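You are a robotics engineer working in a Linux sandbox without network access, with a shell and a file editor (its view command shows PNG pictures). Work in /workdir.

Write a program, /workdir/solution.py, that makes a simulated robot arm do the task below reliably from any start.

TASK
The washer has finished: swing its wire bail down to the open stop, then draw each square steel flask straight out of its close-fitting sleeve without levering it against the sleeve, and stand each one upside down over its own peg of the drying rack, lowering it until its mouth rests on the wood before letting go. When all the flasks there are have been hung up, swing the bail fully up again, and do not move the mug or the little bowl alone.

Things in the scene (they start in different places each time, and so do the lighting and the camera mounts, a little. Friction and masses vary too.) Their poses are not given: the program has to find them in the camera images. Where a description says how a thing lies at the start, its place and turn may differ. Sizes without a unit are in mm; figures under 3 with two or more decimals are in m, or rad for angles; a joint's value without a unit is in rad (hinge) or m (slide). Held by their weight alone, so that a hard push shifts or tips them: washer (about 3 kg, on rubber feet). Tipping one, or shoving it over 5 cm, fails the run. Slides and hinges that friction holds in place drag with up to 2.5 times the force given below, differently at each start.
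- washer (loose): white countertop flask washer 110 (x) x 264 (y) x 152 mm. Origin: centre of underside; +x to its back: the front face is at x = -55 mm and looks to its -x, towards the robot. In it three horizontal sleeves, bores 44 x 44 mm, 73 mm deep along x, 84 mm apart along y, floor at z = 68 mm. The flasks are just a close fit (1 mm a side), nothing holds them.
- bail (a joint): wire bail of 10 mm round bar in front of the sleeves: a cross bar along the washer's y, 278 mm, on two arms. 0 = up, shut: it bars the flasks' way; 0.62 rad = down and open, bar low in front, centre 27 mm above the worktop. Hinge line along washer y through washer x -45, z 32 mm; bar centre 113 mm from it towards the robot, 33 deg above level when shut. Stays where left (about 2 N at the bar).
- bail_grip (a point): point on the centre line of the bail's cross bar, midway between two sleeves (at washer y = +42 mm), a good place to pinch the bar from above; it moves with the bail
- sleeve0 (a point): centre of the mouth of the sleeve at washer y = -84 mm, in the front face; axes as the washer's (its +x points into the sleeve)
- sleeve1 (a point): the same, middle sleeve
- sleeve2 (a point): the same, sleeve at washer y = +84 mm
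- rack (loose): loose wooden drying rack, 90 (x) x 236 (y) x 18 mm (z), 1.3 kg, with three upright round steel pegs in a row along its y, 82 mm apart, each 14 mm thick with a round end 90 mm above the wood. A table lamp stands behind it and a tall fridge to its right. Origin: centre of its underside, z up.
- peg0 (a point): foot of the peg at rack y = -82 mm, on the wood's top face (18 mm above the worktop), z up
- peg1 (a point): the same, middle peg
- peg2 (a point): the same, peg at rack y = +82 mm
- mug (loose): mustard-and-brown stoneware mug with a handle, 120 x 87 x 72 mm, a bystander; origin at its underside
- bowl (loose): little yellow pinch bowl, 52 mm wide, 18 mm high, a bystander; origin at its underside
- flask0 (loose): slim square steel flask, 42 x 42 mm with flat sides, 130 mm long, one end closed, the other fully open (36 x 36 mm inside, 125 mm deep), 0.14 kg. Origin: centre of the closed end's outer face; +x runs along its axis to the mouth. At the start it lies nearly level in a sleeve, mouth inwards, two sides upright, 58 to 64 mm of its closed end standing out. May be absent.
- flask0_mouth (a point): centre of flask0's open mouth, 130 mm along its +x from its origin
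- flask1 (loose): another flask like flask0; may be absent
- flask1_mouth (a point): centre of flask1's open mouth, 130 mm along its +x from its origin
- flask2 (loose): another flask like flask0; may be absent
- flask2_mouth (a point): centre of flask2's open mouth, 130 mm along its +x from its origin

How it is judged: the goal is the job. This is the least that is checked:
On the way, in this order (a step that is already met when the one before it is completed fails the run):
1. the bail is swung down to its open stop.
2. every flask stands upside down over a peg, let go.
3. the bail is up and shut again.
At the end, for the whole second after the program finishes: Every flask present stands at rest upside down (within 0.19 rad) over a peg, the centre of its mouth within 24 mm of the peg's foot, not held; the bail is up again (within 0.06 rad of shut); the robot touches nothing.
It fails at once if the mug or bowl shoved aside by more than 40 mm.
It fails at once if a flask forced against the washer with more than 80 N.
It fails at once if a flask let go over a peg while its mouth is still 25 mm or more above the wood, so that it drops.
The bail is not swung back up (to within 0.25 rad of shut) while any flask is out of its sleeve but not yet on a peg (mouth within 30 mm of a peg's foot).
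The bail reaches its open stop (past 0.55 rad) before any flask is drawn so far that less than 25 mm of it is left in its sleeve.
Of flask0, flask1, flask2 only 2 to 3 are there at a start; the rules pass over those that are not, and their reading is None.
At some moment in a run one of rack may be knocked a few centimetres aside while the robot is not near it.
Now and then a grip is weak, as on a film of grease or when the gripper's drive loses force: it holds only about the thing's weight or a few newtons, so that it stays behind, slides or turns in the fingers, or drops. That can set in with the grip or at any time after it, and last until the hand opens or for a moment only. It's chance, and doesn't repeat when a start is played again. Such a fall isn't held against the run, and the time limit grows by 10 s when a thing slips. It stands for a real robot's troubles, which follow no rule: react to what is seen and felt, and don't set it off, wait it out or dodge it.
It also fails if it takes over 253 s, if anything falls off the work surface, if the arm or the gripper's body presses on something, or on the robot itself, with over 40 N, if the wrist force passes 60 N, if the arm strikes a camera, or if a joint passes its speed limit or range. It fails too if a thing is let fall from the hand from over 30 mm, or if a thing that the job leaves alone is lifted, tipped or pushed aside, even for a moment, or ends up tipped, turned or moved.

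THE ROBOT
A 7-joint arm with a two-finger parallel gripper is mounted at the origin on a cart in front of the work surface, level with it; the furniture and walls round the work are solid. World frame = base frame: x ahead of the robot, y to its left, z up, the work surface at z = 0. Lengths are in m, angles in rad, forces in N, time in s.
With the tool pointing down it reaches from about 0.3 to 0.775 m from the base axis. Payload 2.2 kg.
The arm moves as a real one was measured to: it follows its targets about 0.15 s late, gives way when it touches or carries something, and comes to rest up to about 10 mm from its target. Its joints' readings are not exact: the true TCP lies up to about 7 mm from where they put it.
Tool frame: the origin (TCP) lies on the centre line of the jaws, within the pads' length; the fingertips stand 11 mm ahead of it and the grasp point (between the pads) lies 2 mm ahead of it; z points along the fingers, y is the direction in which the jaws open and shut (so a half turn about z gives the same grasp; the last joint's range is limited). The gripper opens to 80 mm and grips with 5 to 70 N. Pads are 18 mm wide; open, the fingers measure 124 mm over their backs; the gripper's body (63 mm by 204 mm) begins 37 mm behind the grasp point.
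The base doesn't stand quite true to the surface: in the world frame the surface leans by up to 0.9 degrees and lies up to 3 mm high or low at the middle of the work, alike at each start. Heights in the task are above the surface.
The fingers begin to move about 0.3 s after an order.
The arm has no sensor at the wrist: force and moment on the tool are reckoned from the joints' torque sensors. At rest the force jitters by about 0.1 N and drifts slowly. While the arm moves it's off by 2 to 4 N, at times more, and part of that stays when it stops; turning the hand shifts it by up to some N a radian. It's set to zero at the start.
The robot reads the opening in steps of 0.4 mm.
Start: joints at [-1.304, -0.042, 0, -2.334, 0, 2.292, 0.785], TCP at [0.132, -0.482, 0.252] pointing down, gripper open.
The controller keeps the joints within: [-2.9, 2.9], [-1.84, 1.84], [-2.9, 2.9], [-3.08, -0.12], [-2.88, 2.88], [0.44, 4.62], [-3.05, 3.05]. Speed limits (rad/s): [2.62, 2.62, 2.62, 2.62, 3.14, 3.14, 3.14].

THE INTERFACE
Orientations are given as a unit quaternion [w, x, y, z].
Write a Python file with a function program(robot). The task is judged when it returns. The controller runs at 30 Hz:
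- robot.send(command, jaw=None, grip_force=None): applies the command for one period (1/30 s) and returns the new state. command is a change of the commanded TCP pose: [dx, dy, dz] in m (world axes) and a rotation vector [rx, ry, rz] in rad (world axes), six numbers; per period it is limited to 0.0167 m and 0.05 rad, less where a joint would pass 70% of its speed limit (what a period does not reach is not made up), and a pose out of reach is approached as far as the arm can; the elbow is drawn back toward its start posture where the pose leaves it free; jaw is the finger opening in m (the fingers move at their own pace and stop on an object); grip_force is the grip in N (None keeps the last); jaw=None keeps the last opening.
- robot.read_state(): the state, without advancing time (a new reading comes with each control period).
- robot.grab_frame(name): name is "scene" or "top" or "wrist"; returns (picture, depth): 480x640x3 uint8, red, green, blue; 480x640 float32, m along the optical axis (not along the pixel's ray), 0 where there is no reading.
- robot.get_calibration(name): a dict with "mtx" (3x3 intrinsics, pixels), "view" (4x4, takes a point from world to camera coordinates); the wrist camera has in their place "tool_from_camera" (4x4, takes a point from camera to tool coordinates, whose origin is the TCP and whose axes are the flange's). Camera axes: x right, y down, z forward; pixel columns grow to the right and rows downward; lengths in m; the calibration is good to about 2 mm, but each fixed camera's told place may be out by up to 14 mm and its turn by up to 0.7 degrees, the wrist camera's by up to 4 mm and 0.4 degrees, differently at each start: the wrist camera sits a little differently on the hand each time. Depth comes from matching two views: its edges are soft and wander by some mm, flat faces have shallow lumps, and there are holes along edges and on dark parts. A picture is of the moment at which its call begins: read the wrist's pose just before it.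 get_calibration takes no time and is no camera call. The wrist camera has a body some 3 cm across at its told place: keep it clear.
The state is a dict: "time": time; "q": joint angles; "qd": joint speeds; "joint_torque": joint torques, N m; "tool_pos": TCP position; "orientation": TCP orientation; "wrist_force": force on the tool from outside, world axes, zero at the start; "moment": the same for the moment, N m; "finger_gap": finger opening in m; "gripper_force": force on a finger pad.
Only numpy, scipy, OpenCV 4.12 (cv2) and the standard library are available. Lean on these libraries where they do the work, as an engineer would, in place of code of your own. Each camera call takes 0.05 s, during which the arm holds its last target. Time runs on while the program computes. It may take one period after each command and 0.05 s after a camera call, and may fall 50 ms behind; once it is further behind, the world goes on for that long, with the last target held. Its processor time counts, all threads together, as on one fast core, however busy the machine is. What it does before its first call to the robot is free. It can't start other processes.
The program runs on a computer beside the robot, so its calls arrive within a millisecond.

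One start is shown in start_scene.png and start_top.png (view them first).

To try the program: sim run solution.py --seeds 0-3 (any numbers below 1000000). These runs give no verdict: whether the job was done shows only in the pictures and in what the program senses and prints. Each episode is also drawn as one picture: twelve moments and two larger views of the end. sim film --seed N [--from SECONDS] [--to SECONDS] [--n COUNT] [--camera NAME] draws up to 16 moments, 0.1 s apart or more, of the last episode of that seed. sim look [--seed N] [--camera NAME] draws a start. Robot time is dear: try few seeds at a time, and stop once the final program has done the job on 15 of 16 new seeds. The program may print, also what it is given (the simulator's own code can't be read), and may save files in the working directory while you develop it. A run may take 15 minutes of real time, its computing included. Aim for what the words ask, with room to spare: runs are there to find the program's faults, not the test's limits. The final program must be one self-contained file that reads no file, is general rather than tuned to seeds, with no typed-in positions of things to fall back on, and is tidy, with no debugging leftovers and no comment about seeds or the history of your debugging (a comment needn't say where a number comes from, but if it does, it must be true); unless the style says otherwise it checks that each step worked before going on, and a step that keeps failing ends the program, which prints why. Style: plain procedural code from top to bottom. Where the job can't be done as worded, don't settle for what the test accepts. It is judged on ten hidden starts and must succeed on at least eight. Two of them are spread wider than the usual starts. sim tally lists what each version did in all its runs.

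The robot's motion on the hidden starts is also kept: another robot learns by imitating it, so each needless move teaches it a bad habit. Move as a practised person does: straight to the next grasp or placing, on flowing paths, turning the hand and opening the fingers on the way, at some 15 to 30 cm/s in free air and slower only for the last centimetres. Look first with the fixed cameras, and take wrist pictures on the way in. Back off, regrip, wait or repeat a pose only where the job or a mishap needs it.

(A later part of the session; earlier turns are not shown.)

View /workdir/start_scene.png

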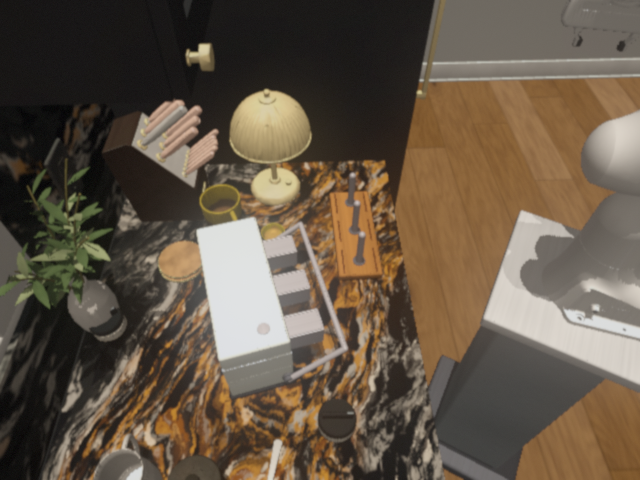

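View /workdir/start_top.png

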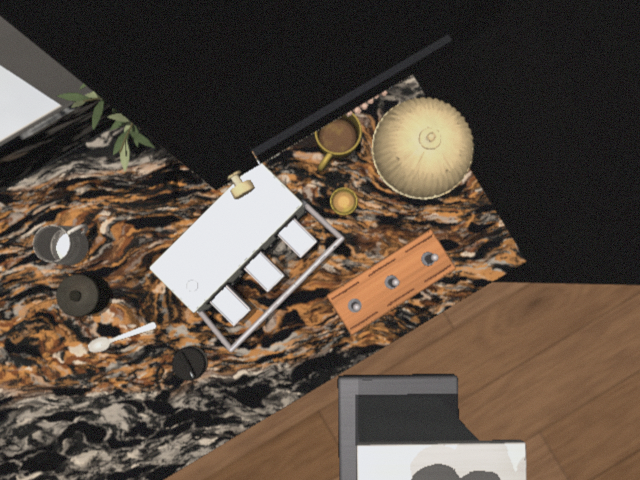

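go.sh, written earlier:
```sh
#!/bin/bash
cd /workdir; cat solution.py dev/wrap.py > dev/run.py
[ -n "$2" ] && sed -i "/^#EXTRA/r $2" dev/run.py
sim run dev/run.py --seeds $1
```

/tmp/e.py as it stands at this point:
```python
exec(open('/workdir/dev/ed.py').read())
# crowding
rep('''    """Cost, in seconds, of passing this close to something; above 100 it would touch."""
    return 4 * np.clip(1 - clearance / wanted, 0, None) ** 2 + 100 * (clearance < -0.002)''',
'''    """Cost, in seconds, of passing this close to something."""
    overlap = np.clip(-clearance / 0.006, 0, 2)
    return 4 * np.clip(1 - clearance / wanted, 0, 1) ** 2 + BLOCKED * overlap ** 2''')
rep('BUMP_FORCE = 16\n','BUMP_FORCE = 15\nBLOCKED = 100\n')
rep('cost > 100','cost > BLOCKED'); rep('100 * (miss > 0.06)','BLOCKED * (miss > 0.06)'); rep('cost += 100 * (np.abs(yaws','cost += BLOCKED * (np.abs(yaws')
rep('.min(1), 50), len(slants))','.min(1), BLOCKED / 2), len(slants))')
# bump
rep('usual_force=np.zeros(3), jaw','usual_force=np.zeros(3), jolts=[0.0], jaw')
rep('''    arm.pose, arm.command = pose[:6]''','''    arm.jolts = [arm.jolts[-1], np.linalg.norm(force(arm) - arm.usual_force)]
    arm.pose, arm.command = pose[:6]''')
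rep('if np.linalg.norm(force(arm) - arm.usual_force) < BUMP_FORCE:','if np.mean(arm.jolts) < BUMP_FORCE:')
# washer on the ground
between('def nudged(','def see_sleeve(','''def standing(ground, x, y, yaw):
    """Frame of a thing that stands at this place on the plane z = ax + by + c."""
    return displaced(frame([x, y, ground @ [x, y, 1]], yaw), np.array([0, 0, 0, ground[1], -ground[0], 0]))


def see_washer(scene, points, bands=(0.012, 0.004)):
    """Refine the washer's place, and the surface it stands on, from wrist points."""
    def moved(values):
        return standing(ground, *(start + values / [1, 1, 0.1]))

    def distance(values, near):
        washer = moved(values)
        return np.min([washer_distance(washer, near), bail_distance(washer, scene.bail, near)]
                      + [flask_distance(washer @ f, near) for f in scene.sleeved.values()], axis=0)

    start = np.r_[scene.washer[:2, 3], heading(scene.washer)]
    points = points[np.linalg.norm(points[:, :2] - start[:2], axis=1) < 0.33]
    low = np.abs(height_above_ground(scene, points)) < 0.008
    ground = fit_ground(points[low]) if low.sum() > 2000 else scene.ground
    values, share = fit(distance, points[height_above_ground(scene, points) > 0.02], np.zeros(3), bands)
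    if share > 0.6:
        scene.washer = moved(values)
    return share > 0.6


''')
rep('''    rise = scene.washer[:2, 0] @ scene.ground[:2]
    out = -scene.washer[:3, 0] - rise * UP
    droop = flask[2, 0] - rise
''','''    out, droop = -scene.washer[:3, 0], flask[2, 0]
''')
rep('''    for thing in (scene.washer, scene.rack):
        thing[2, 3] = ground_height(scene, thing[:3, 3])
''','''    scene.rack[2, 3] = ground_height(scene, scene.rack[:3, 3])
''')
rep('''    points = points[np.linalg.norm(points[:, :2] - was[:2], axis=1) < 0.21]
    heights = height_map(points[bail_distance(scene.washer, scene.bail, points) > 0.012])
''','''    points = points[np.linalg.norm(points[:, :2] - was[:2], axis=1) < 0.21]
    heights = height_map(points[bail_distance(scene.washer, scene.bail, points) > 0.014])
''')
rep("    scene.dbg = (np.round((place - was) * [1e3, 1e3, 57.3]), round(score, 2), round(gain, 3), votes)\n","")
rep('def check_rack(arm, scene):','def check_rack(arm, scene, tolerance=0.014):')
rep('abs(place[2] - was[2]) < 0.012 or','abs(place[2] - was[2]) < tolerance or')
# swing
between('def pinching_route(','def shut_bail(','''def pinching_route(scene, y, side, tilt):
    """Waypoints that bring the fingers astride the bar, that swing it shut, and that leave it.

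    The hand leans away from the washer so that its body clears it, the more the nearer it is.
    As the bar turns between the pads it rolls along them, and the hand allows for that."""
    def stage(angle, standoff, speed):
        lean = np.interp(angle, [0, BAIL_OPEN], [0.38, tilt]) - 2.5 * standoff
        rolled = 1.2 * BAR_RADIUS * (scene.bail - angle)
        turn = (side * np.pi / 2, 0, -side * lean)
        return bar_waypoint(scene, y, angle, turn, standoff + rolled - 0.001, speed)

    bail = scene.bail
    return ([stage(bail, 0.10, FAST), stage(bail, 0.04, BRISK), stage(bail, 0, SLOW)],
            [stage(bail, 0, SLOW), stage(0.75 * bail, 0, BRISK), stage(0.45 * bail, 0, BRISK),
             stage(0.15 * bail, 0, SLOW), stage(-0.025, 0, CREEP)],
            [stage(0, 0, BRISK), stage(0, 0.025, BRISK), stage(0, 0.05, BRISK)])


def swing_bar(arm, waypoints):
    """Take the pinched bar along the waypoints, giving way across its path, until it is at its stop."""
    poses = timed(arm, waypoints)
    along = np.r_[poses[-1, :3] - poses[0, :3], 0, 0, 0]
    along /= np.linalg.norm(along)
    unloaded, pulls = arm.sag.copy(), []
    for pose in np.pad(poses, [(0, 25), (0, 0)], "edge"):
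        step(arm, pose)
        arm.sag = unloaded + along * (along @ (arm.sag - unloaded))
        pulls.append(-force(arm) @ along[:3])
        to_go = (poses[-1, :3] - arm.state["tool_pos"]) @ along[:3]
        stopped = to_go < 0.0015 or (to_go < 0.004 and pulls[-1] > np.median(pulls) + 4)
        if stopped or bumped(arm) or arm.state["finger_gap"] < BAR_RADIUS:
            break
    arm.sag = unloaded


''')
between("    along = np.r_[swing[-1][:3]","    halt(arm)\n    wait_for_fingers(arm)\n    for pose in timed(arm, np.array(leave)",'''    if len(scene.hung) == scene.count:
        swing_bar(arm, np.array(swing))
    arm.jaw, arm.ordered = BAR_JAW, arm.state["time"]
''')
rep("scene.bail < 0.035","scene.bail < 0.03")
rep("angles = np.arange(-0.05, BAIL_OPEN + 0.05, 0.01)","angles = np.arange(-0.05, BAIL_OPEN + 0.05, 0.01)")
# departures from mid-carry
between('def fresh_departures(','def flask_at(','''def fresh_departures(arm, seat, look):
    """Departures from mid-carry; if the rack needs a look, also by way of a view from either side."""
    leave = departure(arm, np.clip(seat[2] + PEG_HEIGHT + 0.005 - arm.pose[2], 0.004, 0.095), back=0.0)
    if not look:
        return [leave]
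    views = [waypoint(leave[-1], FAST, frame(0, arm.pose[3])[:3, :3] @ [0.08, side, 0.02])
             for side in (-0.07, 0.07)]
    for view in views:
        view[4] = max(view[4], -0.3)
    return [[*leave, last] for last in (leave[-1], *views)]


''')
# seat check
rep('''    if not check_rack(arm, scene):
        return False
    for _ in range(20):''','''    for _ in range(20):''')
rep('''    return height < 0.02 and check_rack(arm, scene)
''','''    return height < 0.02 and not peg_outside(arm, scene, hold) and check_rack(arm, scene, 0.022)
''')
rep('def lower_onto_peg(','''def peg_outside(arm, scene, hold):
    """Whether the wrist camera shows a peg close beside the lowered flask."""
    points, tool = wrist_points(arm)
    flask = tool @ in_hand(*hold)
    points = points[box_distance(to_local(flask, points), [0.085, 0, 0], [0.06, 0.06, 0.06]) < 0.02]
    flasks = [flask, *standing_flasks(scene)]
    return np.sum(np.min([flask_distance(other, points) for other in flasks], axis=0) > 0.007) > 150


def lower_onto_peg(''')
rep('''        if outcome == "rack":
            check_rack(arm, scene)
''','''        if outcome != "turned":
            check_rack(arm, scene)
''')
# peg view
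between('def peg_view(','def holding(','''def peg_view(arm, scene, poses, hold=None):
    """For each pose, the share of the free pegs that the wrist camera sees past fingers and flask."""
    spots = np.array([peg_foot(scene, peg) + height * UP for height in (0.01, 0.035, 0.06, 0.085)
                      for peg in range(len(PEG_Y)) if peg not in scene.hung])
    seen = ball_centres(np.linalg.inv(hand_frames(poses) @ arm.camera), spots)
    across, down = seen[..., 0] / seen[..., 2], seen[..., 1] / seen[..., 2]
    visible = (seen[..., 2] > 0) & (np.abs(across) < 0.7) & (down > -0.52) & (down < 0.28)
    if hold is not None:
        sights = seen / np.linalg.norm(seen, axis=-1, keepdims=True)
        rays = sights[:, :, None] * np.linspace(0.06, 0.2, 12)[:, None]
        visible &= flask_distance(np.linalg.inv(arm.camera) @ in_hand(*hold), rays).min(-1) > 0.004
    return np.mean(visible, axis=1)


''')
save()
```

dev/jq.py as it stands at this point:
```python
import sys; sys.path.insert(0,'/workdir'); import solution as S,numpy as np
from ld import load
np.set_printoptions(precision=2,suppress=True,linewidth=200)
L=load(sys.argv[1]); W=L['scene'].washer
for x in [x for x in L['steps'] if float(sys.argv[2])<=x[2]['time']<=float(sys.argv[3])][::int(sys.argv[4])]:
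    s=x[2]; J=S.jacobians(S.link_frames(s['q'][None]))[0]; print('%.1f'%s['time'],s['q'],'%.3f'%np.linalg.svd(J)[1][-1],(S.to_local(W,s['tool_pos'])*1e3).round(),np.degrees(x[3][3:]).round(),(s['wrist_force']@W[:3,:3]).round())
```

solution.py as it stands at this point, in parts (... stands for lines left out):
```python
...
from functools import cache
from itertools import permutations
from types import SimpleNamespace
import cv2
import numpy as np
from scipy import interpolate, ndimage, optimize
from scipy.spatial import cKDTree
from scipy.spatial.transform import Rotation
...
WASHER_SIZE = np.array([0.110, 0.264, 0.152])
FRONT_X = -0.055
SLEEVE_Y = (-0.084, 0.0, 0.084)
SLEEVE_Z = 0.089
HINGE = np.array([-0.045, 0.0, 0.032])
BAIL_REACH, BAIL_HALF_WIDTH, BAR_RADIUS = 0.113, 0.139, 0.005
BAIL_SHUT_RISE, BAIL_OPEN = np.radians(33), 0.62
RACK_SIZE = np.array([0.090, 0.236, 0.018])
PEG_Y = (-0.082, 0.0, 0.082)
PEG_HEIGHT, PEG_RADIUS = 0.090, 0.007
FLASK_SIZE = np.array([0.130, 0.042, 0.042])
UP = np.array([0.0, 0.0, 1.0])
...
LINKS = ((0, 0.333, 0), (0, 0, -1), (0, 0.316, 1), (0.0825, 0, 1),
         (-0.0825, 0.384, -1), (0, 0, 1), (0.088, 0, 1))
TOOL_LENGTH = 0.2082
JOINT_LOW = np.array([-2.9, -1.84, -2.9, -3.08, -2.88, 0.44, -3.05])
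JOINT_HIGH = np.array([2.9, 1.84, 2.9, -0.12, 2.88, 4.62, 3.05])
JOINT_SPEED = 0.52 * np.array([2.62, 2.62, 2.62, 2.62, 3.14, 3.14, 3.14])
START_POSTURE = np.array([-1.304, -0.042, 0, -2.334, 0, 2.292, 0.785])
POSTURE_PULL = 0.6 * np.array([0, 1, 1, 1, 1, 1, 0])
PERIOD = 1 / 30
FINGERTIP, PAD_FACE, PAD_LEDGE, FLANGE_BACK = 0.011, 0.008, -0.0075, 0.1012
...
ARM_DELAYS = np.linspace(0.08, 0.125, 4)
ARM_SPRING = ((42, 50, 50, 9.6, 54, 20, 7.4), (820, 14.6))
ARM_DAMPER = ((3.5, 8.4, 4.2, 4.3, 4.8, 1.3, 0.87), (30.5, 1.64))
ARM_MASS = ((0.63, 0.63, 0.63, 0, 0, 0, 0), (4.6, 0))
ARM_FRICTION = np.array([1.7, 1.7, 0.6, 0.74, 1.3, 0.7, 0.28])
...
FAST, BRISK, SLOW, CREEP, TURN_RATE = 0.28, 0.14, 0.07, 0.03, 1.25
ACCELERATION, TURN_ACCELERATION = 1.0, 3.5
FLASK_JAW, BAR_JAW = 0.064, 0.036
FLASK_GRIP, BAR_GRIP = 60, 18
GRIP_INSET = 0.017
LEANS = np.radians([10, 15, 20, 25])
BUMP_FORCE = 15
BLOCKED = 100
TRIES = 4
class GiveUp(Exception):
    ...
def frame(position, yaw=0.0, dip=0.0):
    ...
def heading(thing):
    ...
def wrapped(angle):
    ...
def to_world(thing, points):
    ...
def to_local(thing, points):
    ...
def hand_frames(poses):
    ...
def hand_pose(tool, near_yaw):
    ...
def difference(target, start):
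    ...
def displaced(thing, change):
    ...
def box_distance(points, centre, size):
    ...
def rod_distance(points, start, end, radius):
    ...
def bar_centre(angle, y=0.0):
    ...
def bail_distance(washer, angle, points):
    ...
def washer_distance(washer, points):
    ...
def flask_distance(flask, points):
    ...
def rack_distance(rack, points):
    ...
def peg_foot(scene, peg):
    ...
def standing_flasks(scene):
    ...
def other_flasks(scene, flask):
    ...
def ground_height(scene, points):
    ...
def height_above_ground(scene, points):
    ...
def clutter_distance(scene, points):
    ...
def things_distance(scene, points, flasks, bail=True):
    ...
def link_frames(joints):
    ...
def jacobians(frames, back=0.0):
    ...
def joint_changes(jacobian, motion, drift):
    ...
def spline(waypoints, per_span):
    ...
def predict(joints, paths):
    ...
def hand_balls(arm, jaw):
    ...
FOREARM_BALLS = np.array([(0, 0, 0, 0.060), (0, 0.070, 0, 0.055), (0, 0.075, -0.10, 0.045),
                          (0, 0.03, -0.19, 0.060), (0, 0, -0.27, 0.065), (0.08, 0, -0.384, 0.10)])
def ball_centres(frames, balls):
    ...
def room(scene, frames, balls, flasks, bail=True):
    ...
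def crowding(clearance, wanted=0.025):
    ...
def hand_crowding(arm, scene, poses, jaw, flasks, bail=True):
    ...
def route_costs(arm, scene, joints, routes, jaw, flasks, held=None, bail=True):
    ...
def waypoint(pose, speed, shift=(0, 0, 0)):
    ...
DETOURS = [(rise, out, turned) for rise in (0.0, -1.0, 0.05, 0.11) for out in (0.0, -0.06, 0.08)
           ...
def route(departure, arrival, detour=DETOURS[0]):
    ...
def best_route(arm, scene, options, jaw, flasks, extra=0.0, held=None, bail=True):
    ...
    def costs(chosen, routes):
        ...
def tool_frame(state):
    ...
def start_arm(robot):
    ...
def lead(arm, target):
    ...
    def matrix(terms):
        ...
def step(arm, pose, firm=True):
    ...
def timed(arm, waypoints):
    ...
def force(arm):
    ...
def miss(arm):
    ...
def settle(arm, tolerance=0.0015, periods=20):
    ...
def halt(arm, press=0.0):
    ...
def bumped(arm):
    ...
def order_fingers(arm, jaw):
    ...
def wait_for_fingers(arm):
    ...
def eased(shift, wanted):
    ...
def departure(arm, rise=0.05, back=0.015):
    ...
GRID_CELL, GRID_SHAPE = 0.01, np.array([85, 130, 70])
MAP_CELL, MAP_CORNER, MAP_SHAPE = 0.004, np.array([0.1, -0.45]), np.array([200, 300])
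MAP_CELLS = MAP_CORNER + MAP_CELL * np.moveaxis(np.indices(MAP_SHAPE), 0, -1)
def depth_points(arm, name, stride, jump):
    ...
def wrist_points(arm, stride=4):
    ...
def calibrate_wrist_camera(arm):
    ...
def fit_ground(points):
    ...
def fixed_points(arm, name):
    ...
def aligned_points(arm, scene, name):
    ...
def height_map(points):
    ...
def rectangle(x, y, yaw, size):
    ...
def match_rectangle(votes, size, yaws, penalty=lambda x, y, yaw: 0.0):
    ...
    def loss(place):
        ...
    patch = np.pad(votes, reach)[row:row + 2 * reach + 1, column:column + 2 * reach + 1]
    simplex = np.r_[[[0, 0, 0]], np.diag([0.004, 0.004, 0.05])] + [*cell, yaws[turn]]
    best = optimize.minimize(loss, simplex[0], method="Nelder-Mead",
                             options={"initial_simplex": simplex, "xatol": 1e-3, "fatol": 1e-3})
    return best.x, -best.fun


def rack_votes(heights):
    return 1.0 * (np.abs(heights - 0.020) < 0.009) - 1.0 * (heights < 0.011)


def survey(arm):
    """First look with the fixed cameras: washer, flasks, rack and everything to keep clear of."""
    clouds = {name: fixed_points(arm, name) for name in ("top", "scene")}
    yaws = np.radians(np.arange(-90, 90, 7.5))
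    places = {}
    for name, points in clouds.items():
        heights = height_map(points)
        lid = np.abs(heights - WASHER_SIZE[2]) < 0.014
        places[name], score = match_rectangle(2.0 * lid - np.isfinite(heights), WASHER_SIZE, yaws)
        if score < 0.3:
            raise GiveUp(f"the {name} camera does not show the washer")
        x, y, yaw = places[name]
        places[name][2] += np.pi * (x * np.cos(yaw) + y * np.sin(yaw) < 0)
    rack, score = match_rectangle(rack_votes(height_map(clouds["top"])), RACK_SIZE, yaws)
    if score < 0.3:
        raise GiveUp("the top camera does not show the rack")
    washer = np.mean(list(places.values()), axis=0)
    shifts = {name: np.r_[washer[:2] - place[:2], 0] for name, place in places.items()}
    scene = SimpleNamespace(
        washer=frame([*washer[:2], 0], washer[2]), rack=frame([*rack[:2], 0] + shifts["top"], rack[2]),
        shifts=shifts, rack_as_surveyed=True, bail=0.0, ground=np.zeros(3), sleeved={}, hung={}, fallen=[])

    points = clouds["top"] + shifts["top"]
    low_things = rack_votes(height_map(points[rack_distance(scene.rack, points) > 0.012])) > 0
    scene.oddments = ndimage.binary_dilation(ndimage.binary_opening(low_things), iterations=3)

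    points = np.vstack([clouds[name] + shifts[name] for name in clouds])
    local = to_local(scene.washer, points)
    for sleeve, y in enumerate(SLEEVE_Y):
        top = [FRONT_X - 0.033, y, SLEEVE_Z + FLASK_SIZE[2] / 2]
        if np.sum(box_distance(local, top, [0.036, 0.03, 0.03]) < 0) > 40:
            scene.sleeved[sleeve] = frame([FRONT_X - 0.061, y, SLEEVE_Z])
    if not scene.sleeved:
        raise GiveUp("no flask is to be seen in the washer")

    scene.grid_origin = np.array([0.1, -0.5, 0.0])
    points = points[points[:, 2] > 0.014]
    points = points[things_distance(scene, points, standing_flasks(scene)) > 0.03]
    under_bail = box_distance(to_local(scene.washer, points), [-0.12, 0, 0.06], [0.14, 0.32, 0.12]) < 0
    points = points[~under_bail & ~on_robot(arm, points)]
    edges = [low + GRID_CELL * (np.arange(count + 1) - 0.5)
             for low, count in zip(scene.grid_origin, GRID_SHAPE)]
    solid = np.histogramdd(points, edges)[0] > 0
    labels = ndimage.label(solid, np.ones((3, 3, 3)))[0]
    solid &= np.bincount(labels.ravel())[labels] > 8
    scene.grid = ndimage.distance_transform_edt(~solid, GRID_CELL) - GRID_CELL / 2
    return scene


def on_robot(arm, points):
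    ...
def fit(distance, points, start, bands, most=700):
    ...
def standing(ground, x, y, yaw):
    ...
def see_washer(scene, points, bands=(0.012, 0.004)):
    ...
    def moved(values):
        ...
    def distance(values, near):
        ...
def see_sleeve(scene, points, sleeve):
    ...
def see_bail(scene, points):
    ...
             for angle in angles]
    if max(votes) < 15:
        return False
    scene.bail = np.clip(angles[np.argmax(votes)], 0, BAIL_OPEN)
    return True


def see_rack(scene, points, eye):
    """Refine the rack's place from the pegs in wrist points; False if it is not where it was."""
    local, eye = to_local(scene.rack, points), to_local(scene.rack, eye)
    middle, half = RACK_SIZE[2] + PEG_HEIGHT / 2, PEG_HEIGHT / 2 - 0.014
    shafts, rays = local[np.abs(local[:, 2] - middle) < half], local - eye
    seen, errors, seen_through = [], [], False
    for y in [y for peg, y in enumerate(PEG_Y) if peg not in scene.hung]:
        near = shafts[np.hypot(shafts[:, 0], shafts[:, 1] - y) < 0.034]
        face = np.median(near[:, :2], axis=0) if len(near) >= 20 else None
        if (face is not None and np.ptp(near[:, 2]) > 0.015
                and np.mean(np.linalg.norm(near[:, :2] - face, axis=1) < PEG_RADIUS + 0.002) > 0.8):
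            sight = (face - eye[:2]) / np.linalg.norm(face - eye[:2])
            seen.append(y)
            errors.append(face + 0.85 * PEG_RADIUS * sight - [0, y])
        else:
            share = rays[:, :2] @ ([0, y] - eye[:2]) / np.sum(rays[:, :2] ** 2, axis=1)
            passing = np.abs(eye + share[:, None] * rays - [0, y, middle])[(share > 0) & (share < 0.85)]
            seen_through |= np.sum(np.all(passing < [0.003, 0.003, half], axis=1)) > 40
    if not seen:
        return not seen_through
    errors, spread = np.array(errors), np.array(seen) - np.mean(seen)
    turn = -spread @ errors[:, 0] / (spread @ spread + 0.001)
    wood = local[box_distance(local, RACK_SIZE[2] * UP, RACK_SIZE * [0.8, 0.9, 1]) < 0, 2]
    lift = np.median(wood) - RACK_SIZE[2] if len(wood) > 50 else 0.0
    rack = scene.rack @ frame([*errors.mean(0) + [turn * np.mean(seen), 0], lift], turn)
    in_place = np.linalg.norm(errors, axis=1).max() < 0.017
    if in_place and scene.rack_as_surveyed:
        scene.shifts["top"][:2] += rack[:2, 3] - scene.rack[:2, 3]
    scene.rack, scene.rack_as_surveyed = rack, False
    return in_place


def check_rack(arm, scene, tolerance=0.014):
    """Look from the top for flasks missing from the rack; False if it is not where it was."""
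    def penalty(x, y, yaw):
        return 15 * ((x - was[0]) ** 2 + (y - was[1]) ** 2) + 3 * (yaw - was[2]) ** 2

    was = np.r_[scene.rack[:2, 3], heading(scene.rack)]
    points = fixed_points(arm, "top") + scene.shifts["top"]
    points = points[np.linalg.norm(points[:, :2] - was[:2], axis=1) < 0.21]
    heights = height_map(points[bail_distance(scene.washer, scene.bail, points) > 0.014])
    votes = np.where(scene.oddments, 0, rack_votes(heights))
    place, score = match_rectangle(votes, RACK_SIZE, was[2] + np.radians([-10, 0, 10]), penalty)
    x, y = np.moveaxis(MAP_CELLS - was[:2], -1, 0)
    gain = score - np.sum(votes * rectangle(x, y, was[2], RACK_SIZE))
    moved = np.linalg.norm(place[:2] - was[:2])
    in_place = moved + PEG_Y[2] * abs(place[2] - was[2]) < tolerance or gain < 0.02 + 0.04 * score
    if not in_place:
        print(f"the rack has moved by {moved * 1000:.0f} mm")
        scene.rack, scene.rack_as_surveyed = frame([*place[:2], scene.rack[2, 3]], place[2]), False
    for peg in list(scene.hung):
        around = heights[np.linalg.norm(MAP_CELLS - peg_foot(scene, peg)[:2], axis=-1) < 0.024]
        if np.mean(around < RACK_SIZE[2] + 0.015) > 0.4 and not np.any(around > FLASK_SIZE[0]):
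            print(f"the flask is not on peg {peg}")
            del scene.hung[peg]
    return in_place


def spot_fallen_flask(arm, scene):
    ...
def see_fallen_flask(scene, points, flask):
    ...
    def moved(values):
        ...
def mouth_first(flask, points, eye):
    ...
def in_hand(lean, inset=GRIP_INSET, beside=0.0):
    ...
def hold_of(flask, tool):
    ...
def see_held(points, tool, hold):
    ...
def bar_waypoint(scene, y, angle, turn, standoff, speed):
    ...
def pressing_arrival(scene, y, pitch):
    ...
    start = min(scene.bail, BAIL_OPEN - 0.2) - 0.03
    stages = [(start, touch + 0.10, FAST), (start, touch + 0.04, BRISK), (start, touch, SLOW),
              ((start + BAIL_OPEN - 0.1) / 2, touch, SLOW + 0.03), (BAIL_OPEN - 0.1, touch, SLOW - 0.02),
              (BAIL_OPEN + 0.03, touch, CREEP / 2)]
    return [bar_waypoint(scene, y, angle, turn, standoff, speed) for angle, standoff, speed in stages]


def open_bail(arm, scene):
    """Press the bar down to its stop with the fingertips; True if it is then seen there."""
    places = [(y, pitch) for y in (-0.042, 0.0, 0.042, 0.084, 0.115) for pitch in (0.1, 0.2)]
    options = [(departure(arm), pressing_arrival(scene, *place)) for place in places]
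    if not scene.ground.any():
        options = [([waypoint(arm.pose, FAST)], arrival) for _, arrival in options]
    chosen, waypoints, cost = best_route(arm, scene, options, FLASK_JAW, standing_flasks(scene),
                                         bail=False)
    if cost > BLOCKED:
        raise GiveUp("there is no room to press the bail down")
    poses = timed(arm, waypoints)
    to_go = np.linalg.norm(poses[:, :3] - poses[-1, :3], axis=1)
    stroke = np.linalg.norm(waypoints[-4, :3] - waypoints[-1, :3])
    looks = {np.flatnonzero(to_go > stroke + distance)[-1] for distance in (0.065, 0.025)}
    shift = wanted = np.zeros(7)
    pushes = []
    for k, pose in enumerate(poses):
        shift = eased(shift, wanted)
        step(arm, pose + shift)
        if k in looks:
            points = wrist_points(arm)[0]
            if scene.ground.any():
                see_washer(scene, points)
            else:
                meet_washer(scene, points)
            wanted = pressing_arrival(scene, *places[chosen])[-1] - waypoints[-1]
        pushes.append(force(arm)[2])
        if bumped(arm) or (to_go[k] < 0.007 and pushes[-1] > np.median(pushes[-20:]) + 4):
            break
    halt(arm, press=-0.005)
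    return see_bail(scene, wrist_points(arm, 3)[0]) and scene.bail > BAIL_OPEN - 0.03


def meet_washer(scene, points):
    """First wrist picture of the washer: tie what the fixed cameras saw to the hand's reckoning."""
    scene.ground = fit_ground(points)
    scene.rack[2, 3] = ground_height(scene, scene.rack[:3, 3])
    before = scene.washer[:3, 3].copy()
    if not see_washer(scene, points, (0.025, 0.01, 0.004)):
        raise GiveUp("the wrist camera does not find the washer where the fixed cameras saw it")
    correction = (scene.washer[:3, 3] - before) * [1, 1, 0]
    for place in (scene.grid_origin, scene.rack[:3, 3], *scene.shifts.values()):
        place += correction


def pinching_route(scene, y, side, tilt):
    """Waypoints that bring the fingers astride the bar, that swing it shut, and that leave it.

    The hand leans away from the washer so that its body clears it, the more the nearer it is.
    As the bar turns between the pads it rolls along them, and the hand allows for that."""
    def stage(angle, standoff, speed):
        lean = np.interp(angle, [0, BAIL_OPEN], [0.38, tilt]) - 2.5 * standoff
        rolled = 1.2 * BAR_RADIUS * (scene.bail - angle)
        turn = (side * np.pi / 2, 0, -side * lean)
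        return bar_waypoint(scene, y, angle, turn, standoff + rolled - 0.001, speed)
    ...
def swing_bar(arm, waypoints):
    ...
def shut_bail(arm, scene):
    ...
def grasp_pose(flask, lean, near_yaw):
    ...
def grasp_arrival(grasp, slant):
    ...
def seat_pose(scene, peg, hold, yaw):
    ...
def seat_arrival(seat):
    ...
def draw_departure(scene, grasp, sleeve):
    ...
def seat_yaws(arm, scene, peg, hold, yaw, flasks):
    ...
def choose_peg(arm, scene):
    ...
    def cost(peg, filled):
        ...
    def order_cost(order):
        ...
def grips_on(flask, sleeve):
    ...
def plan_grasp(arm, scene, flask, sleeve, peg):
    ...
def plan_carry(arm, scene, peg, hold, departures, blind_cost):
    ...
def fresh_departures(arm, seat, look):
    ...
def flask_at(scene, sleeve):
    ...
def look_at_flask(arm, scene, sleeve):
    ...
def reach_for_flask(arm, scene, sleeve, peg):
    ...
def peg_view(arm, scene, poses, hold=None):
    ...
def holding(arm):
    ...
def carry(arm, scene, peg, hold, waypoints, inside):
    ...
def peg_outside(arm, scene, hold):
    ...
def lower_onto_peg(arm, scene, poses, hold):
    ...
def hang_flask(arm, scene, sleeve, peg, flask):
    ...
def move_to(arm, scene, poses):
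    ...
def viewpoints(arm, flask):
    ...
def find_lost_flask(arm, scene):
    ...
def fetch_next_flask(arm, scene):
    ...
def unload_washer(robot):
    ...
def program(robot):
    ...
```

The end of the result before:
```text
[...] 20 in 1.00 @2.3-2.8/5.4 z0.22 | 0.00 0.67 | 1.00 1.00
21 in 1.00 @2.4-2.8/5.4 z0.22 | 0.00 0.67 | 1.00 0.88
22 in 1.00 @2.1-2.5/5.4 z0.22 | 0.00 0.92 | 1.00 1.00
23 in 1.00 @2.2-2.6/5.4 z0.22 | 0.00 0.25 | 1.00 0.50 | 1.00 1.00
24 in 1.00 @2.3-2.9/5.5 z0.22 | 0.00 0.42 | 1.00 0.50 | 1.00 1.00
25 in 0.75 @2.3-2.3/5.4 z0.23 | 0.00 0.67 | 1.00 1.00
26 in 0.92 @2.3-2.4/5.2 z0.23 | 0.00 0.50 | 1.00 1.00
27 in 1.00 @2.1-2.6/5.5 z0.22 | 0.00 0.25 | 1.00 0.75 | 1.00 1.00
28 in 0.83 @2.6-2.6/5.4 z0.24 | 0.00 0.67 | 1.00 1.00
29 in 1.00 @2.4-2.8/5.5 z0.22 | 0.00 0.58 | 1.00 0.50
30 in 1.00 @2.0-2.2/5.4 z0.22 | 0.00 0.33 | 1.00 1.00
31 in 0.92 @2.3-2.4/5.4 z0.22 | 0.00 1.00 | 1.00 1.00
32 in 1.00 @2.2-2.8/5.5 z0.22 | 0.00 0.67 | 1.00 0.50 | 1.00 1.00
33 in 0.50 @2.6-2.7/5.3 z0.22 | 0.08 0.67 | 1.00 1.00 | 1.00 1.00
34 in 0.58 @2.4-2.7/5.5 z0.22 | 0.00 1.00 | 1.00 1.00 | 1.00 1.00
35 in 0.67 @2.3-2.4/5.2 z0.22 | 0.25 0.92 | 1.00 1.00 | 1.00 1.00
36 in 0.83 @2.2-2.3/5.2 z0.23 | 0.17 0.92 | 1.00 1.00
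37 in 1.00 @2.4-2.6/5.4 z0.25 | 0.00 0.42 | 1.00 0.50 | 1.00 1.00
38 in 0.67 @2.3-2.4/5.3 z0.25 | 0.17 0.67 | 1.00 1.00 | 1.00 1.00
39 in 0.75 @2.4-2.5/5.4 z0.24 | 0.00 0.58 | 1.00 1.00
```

```bash
cd /workdir && cat > /tmp/e.py <<'E'
exec(open('/workdir/dev/ed.py').read())
rep('''    points = clouds["top"] + shifts["top"]
    low_things = rack_votes(height_map(points[rack_distance(scene.rack, points) > 0.012])) > 0
    scene.oddments = ndimage.binary_dilation(ndimage.binary_opening(low_things), iterations=3)

''','')
rep("np.where(scene.oddments, 0, rack_votes(heights))","rack_votes(heights)")
rep("shifts=shifts, rack_as_surveyed=True, bail","shifts=shifts, bail")
between("    rack = scene.rack @ frame([*errors.mean(0)","def check_rack(",'''    scene.rack = scene.rack @ frame([*errors.mean(0) + [turn * np.mean(seen), 0], lift], turn)
    return np.linalg.norm(errors, axis=1).max() < 0.017


''')
rep("scene.rack, scene.rack_as_surveyed = frame([*place[:2], scene.rack[2, 3]], place[2]), False","scene.rack = frame([*place[:2], scene.rack[2, 3]], place[2])")
rep('''def see_rack(scene, points, eye):''','''def see_rack(scene, points, eye):''')
between('def open_bail(','def pinching_route(','''def open_bail(arm, scene):
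    """Press the bar down to its stop with the fingertips; True if it is then seen there."""
    first_visit = not scene.ground.any()
    leave = [waypoint(arm.pose, FAST)] if first_visit else departure(arm)
    places = [(y, pitch) for y in (-0.042, 0.0, 0.042, 0.084, 0.115) for pitch in (0.1, 0.2)]
    options = [(leave, pressing_arrival(scene, *place)) for place in places]
    chosen, waypoints, cost = best_route(arm, scene, options, FLASK_JAW, standing_flasks(scene),
                                         bail=False)
    if cost > BLOCKED:
        raise GiveUp("there is no room to press the bail down")
    poses = timed(arm, waypoints)
    to_go = np.linalg.norm(poses[:, :3] - poses[-1, :3], axis=1)
    stroke = np.linalg.norm(waypoints[-4, :3] - waypoints[-1, :3])
    looks = [np.flatnonzero(to_go > stroke + distance)[-1] for distance in (0.065, 0.025)]
    glance = np.argmax(ndimage.uniform_filter1d(peg_view(arm, scene, poses[:looks[0] - 3]), 7)) + 2
    shift = wanted = np.zeros(7)
    pushes = []
    for k, pose in enumerate(poses):
        shift = eased(shift, wanted)
        step(arm, pose + shift)
        if first_visit and k == glance:
            rack_points, rack_tool = wrist_points(arm, 3)
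        if k in looks:
            if first_visit and k == looks[0]:
                tie_to_hand(scene, wrist_points(arm)[0], rack_points, (rack_tool @ arm.camera)[:3, 3])
            else:
                see_washer(scene, wrist_points(arm)[0])
            wanted = pressing_arrival(scene, *places[chosen])[-1] - waypoints[-1]
        pushes.append(force(arm)[2])
        if bumped(arm) or (to_go[k] < 0.007 and pushes[-1] > np.median(pushes[-20:]) + 4):
            break
    halt(arm, press=-0.005)
    return see_bail(scene, wrist_points(arm, 3)[0]) and scene.bail > BAIL_OPEN - 0.03


def tie_to_hand(scene, washer_points, rack_points, rack_eye):
    """Move what the fixed cameras saw to where the first wrist pictures of washer and rack put it."""
    scene.ground = fit_ground(washer_points)
    before = scene.washer[:2, 3]
    if not see_washer(scene, washer_points, (0.025, 0.01, 0.004)):
        raise GiveUp("the wrist camera does not find the washer where the fixed cameras saw it")
    for place in (scene.grid_origin, scene.rack[:3, 3], *scene.shifts.values()):
        place[:2] += scene.washer[:2, 3] - before
    scene.rack[2, 3] = ground_height(scene, scene.rack[:3, 3])
    before = scene.rack[:2, 3]
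    if see_rack(scene, rack_points, rack_eye):
        scene.shifts["top"][:2] += scene.rack[:2, 3] - before


''')
save()
E
python3 /tmp/e.py; sed -i 's/^_trace(.hold_of.*$/_trace("peg_outside", lambda a, r: r); _trace("choose_peg", lambda a, r: r)/' dev/wrap.py; python3 -c "import solution"; time dev/go.sh 0,7,13,14 2>&1 | tail -40
```

```text
    log 26
seed 7: ran (65.74 s, 2.39 s of it while the program computed)
  peaks (forces smoothed over 0.04 s; joint_speed as a share of its limit): {'wrist_N': 12.9, 'joint_speed': 0.67}
  printed:
    the peg is not as planned
    the rack has moved by 37 mm
    the peg is not as planned
    the peg is not as planned
    the peg is not as planned
    the peg is not as planned
    the peg is not as planned
    the peg is not as planned
    the peg is not as planned
    the peg is not as planned
    Gave up: the flask will not go over peg 1.
    log 28
seed 13: ran (31.74 s, 1.11 s of it while the program computed)
  peaks (forces smoothed over 0.04 s; joint_speed as a share of its limit): {'wrist_N': 11.66, 'joint_speed': 0.57}
  printed:
    2 flasks hung up and the bail shut
    log 25
seed 14: ran (60.28 s, 2.54 s of it while the program computed)
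  peaks (forces smoothed over 0.04 s; joint_speed as a share of its limit): {'wrist_N': 14.08, 'joint_speed': 0.61}
  printed:
    the peg is not as planned
    the peg is not as planned
    the peg is not as planned
    the peg is not as planned
    the peg is not as planned
    the peg is not as planned
    the rack has moved by 15 mm
    the rack has moved by 10 mm
    the flask has turned in the fingers
    3 flasks hung up and the bail shut
    log 27
seed 0 drawn, picture: /workdir/pics/film_70_0.png
seed 7 drawn, picture: /workdir/pics/film_70_7.png
seed 13 drawn, picture: /workdir/pics/film_70_13.png
seed 14 drawn, picture: /workdir/pics/film_70_14.png
4 run

real	8m28.901s
user	0m0.085s
sys	0m0.055s
```

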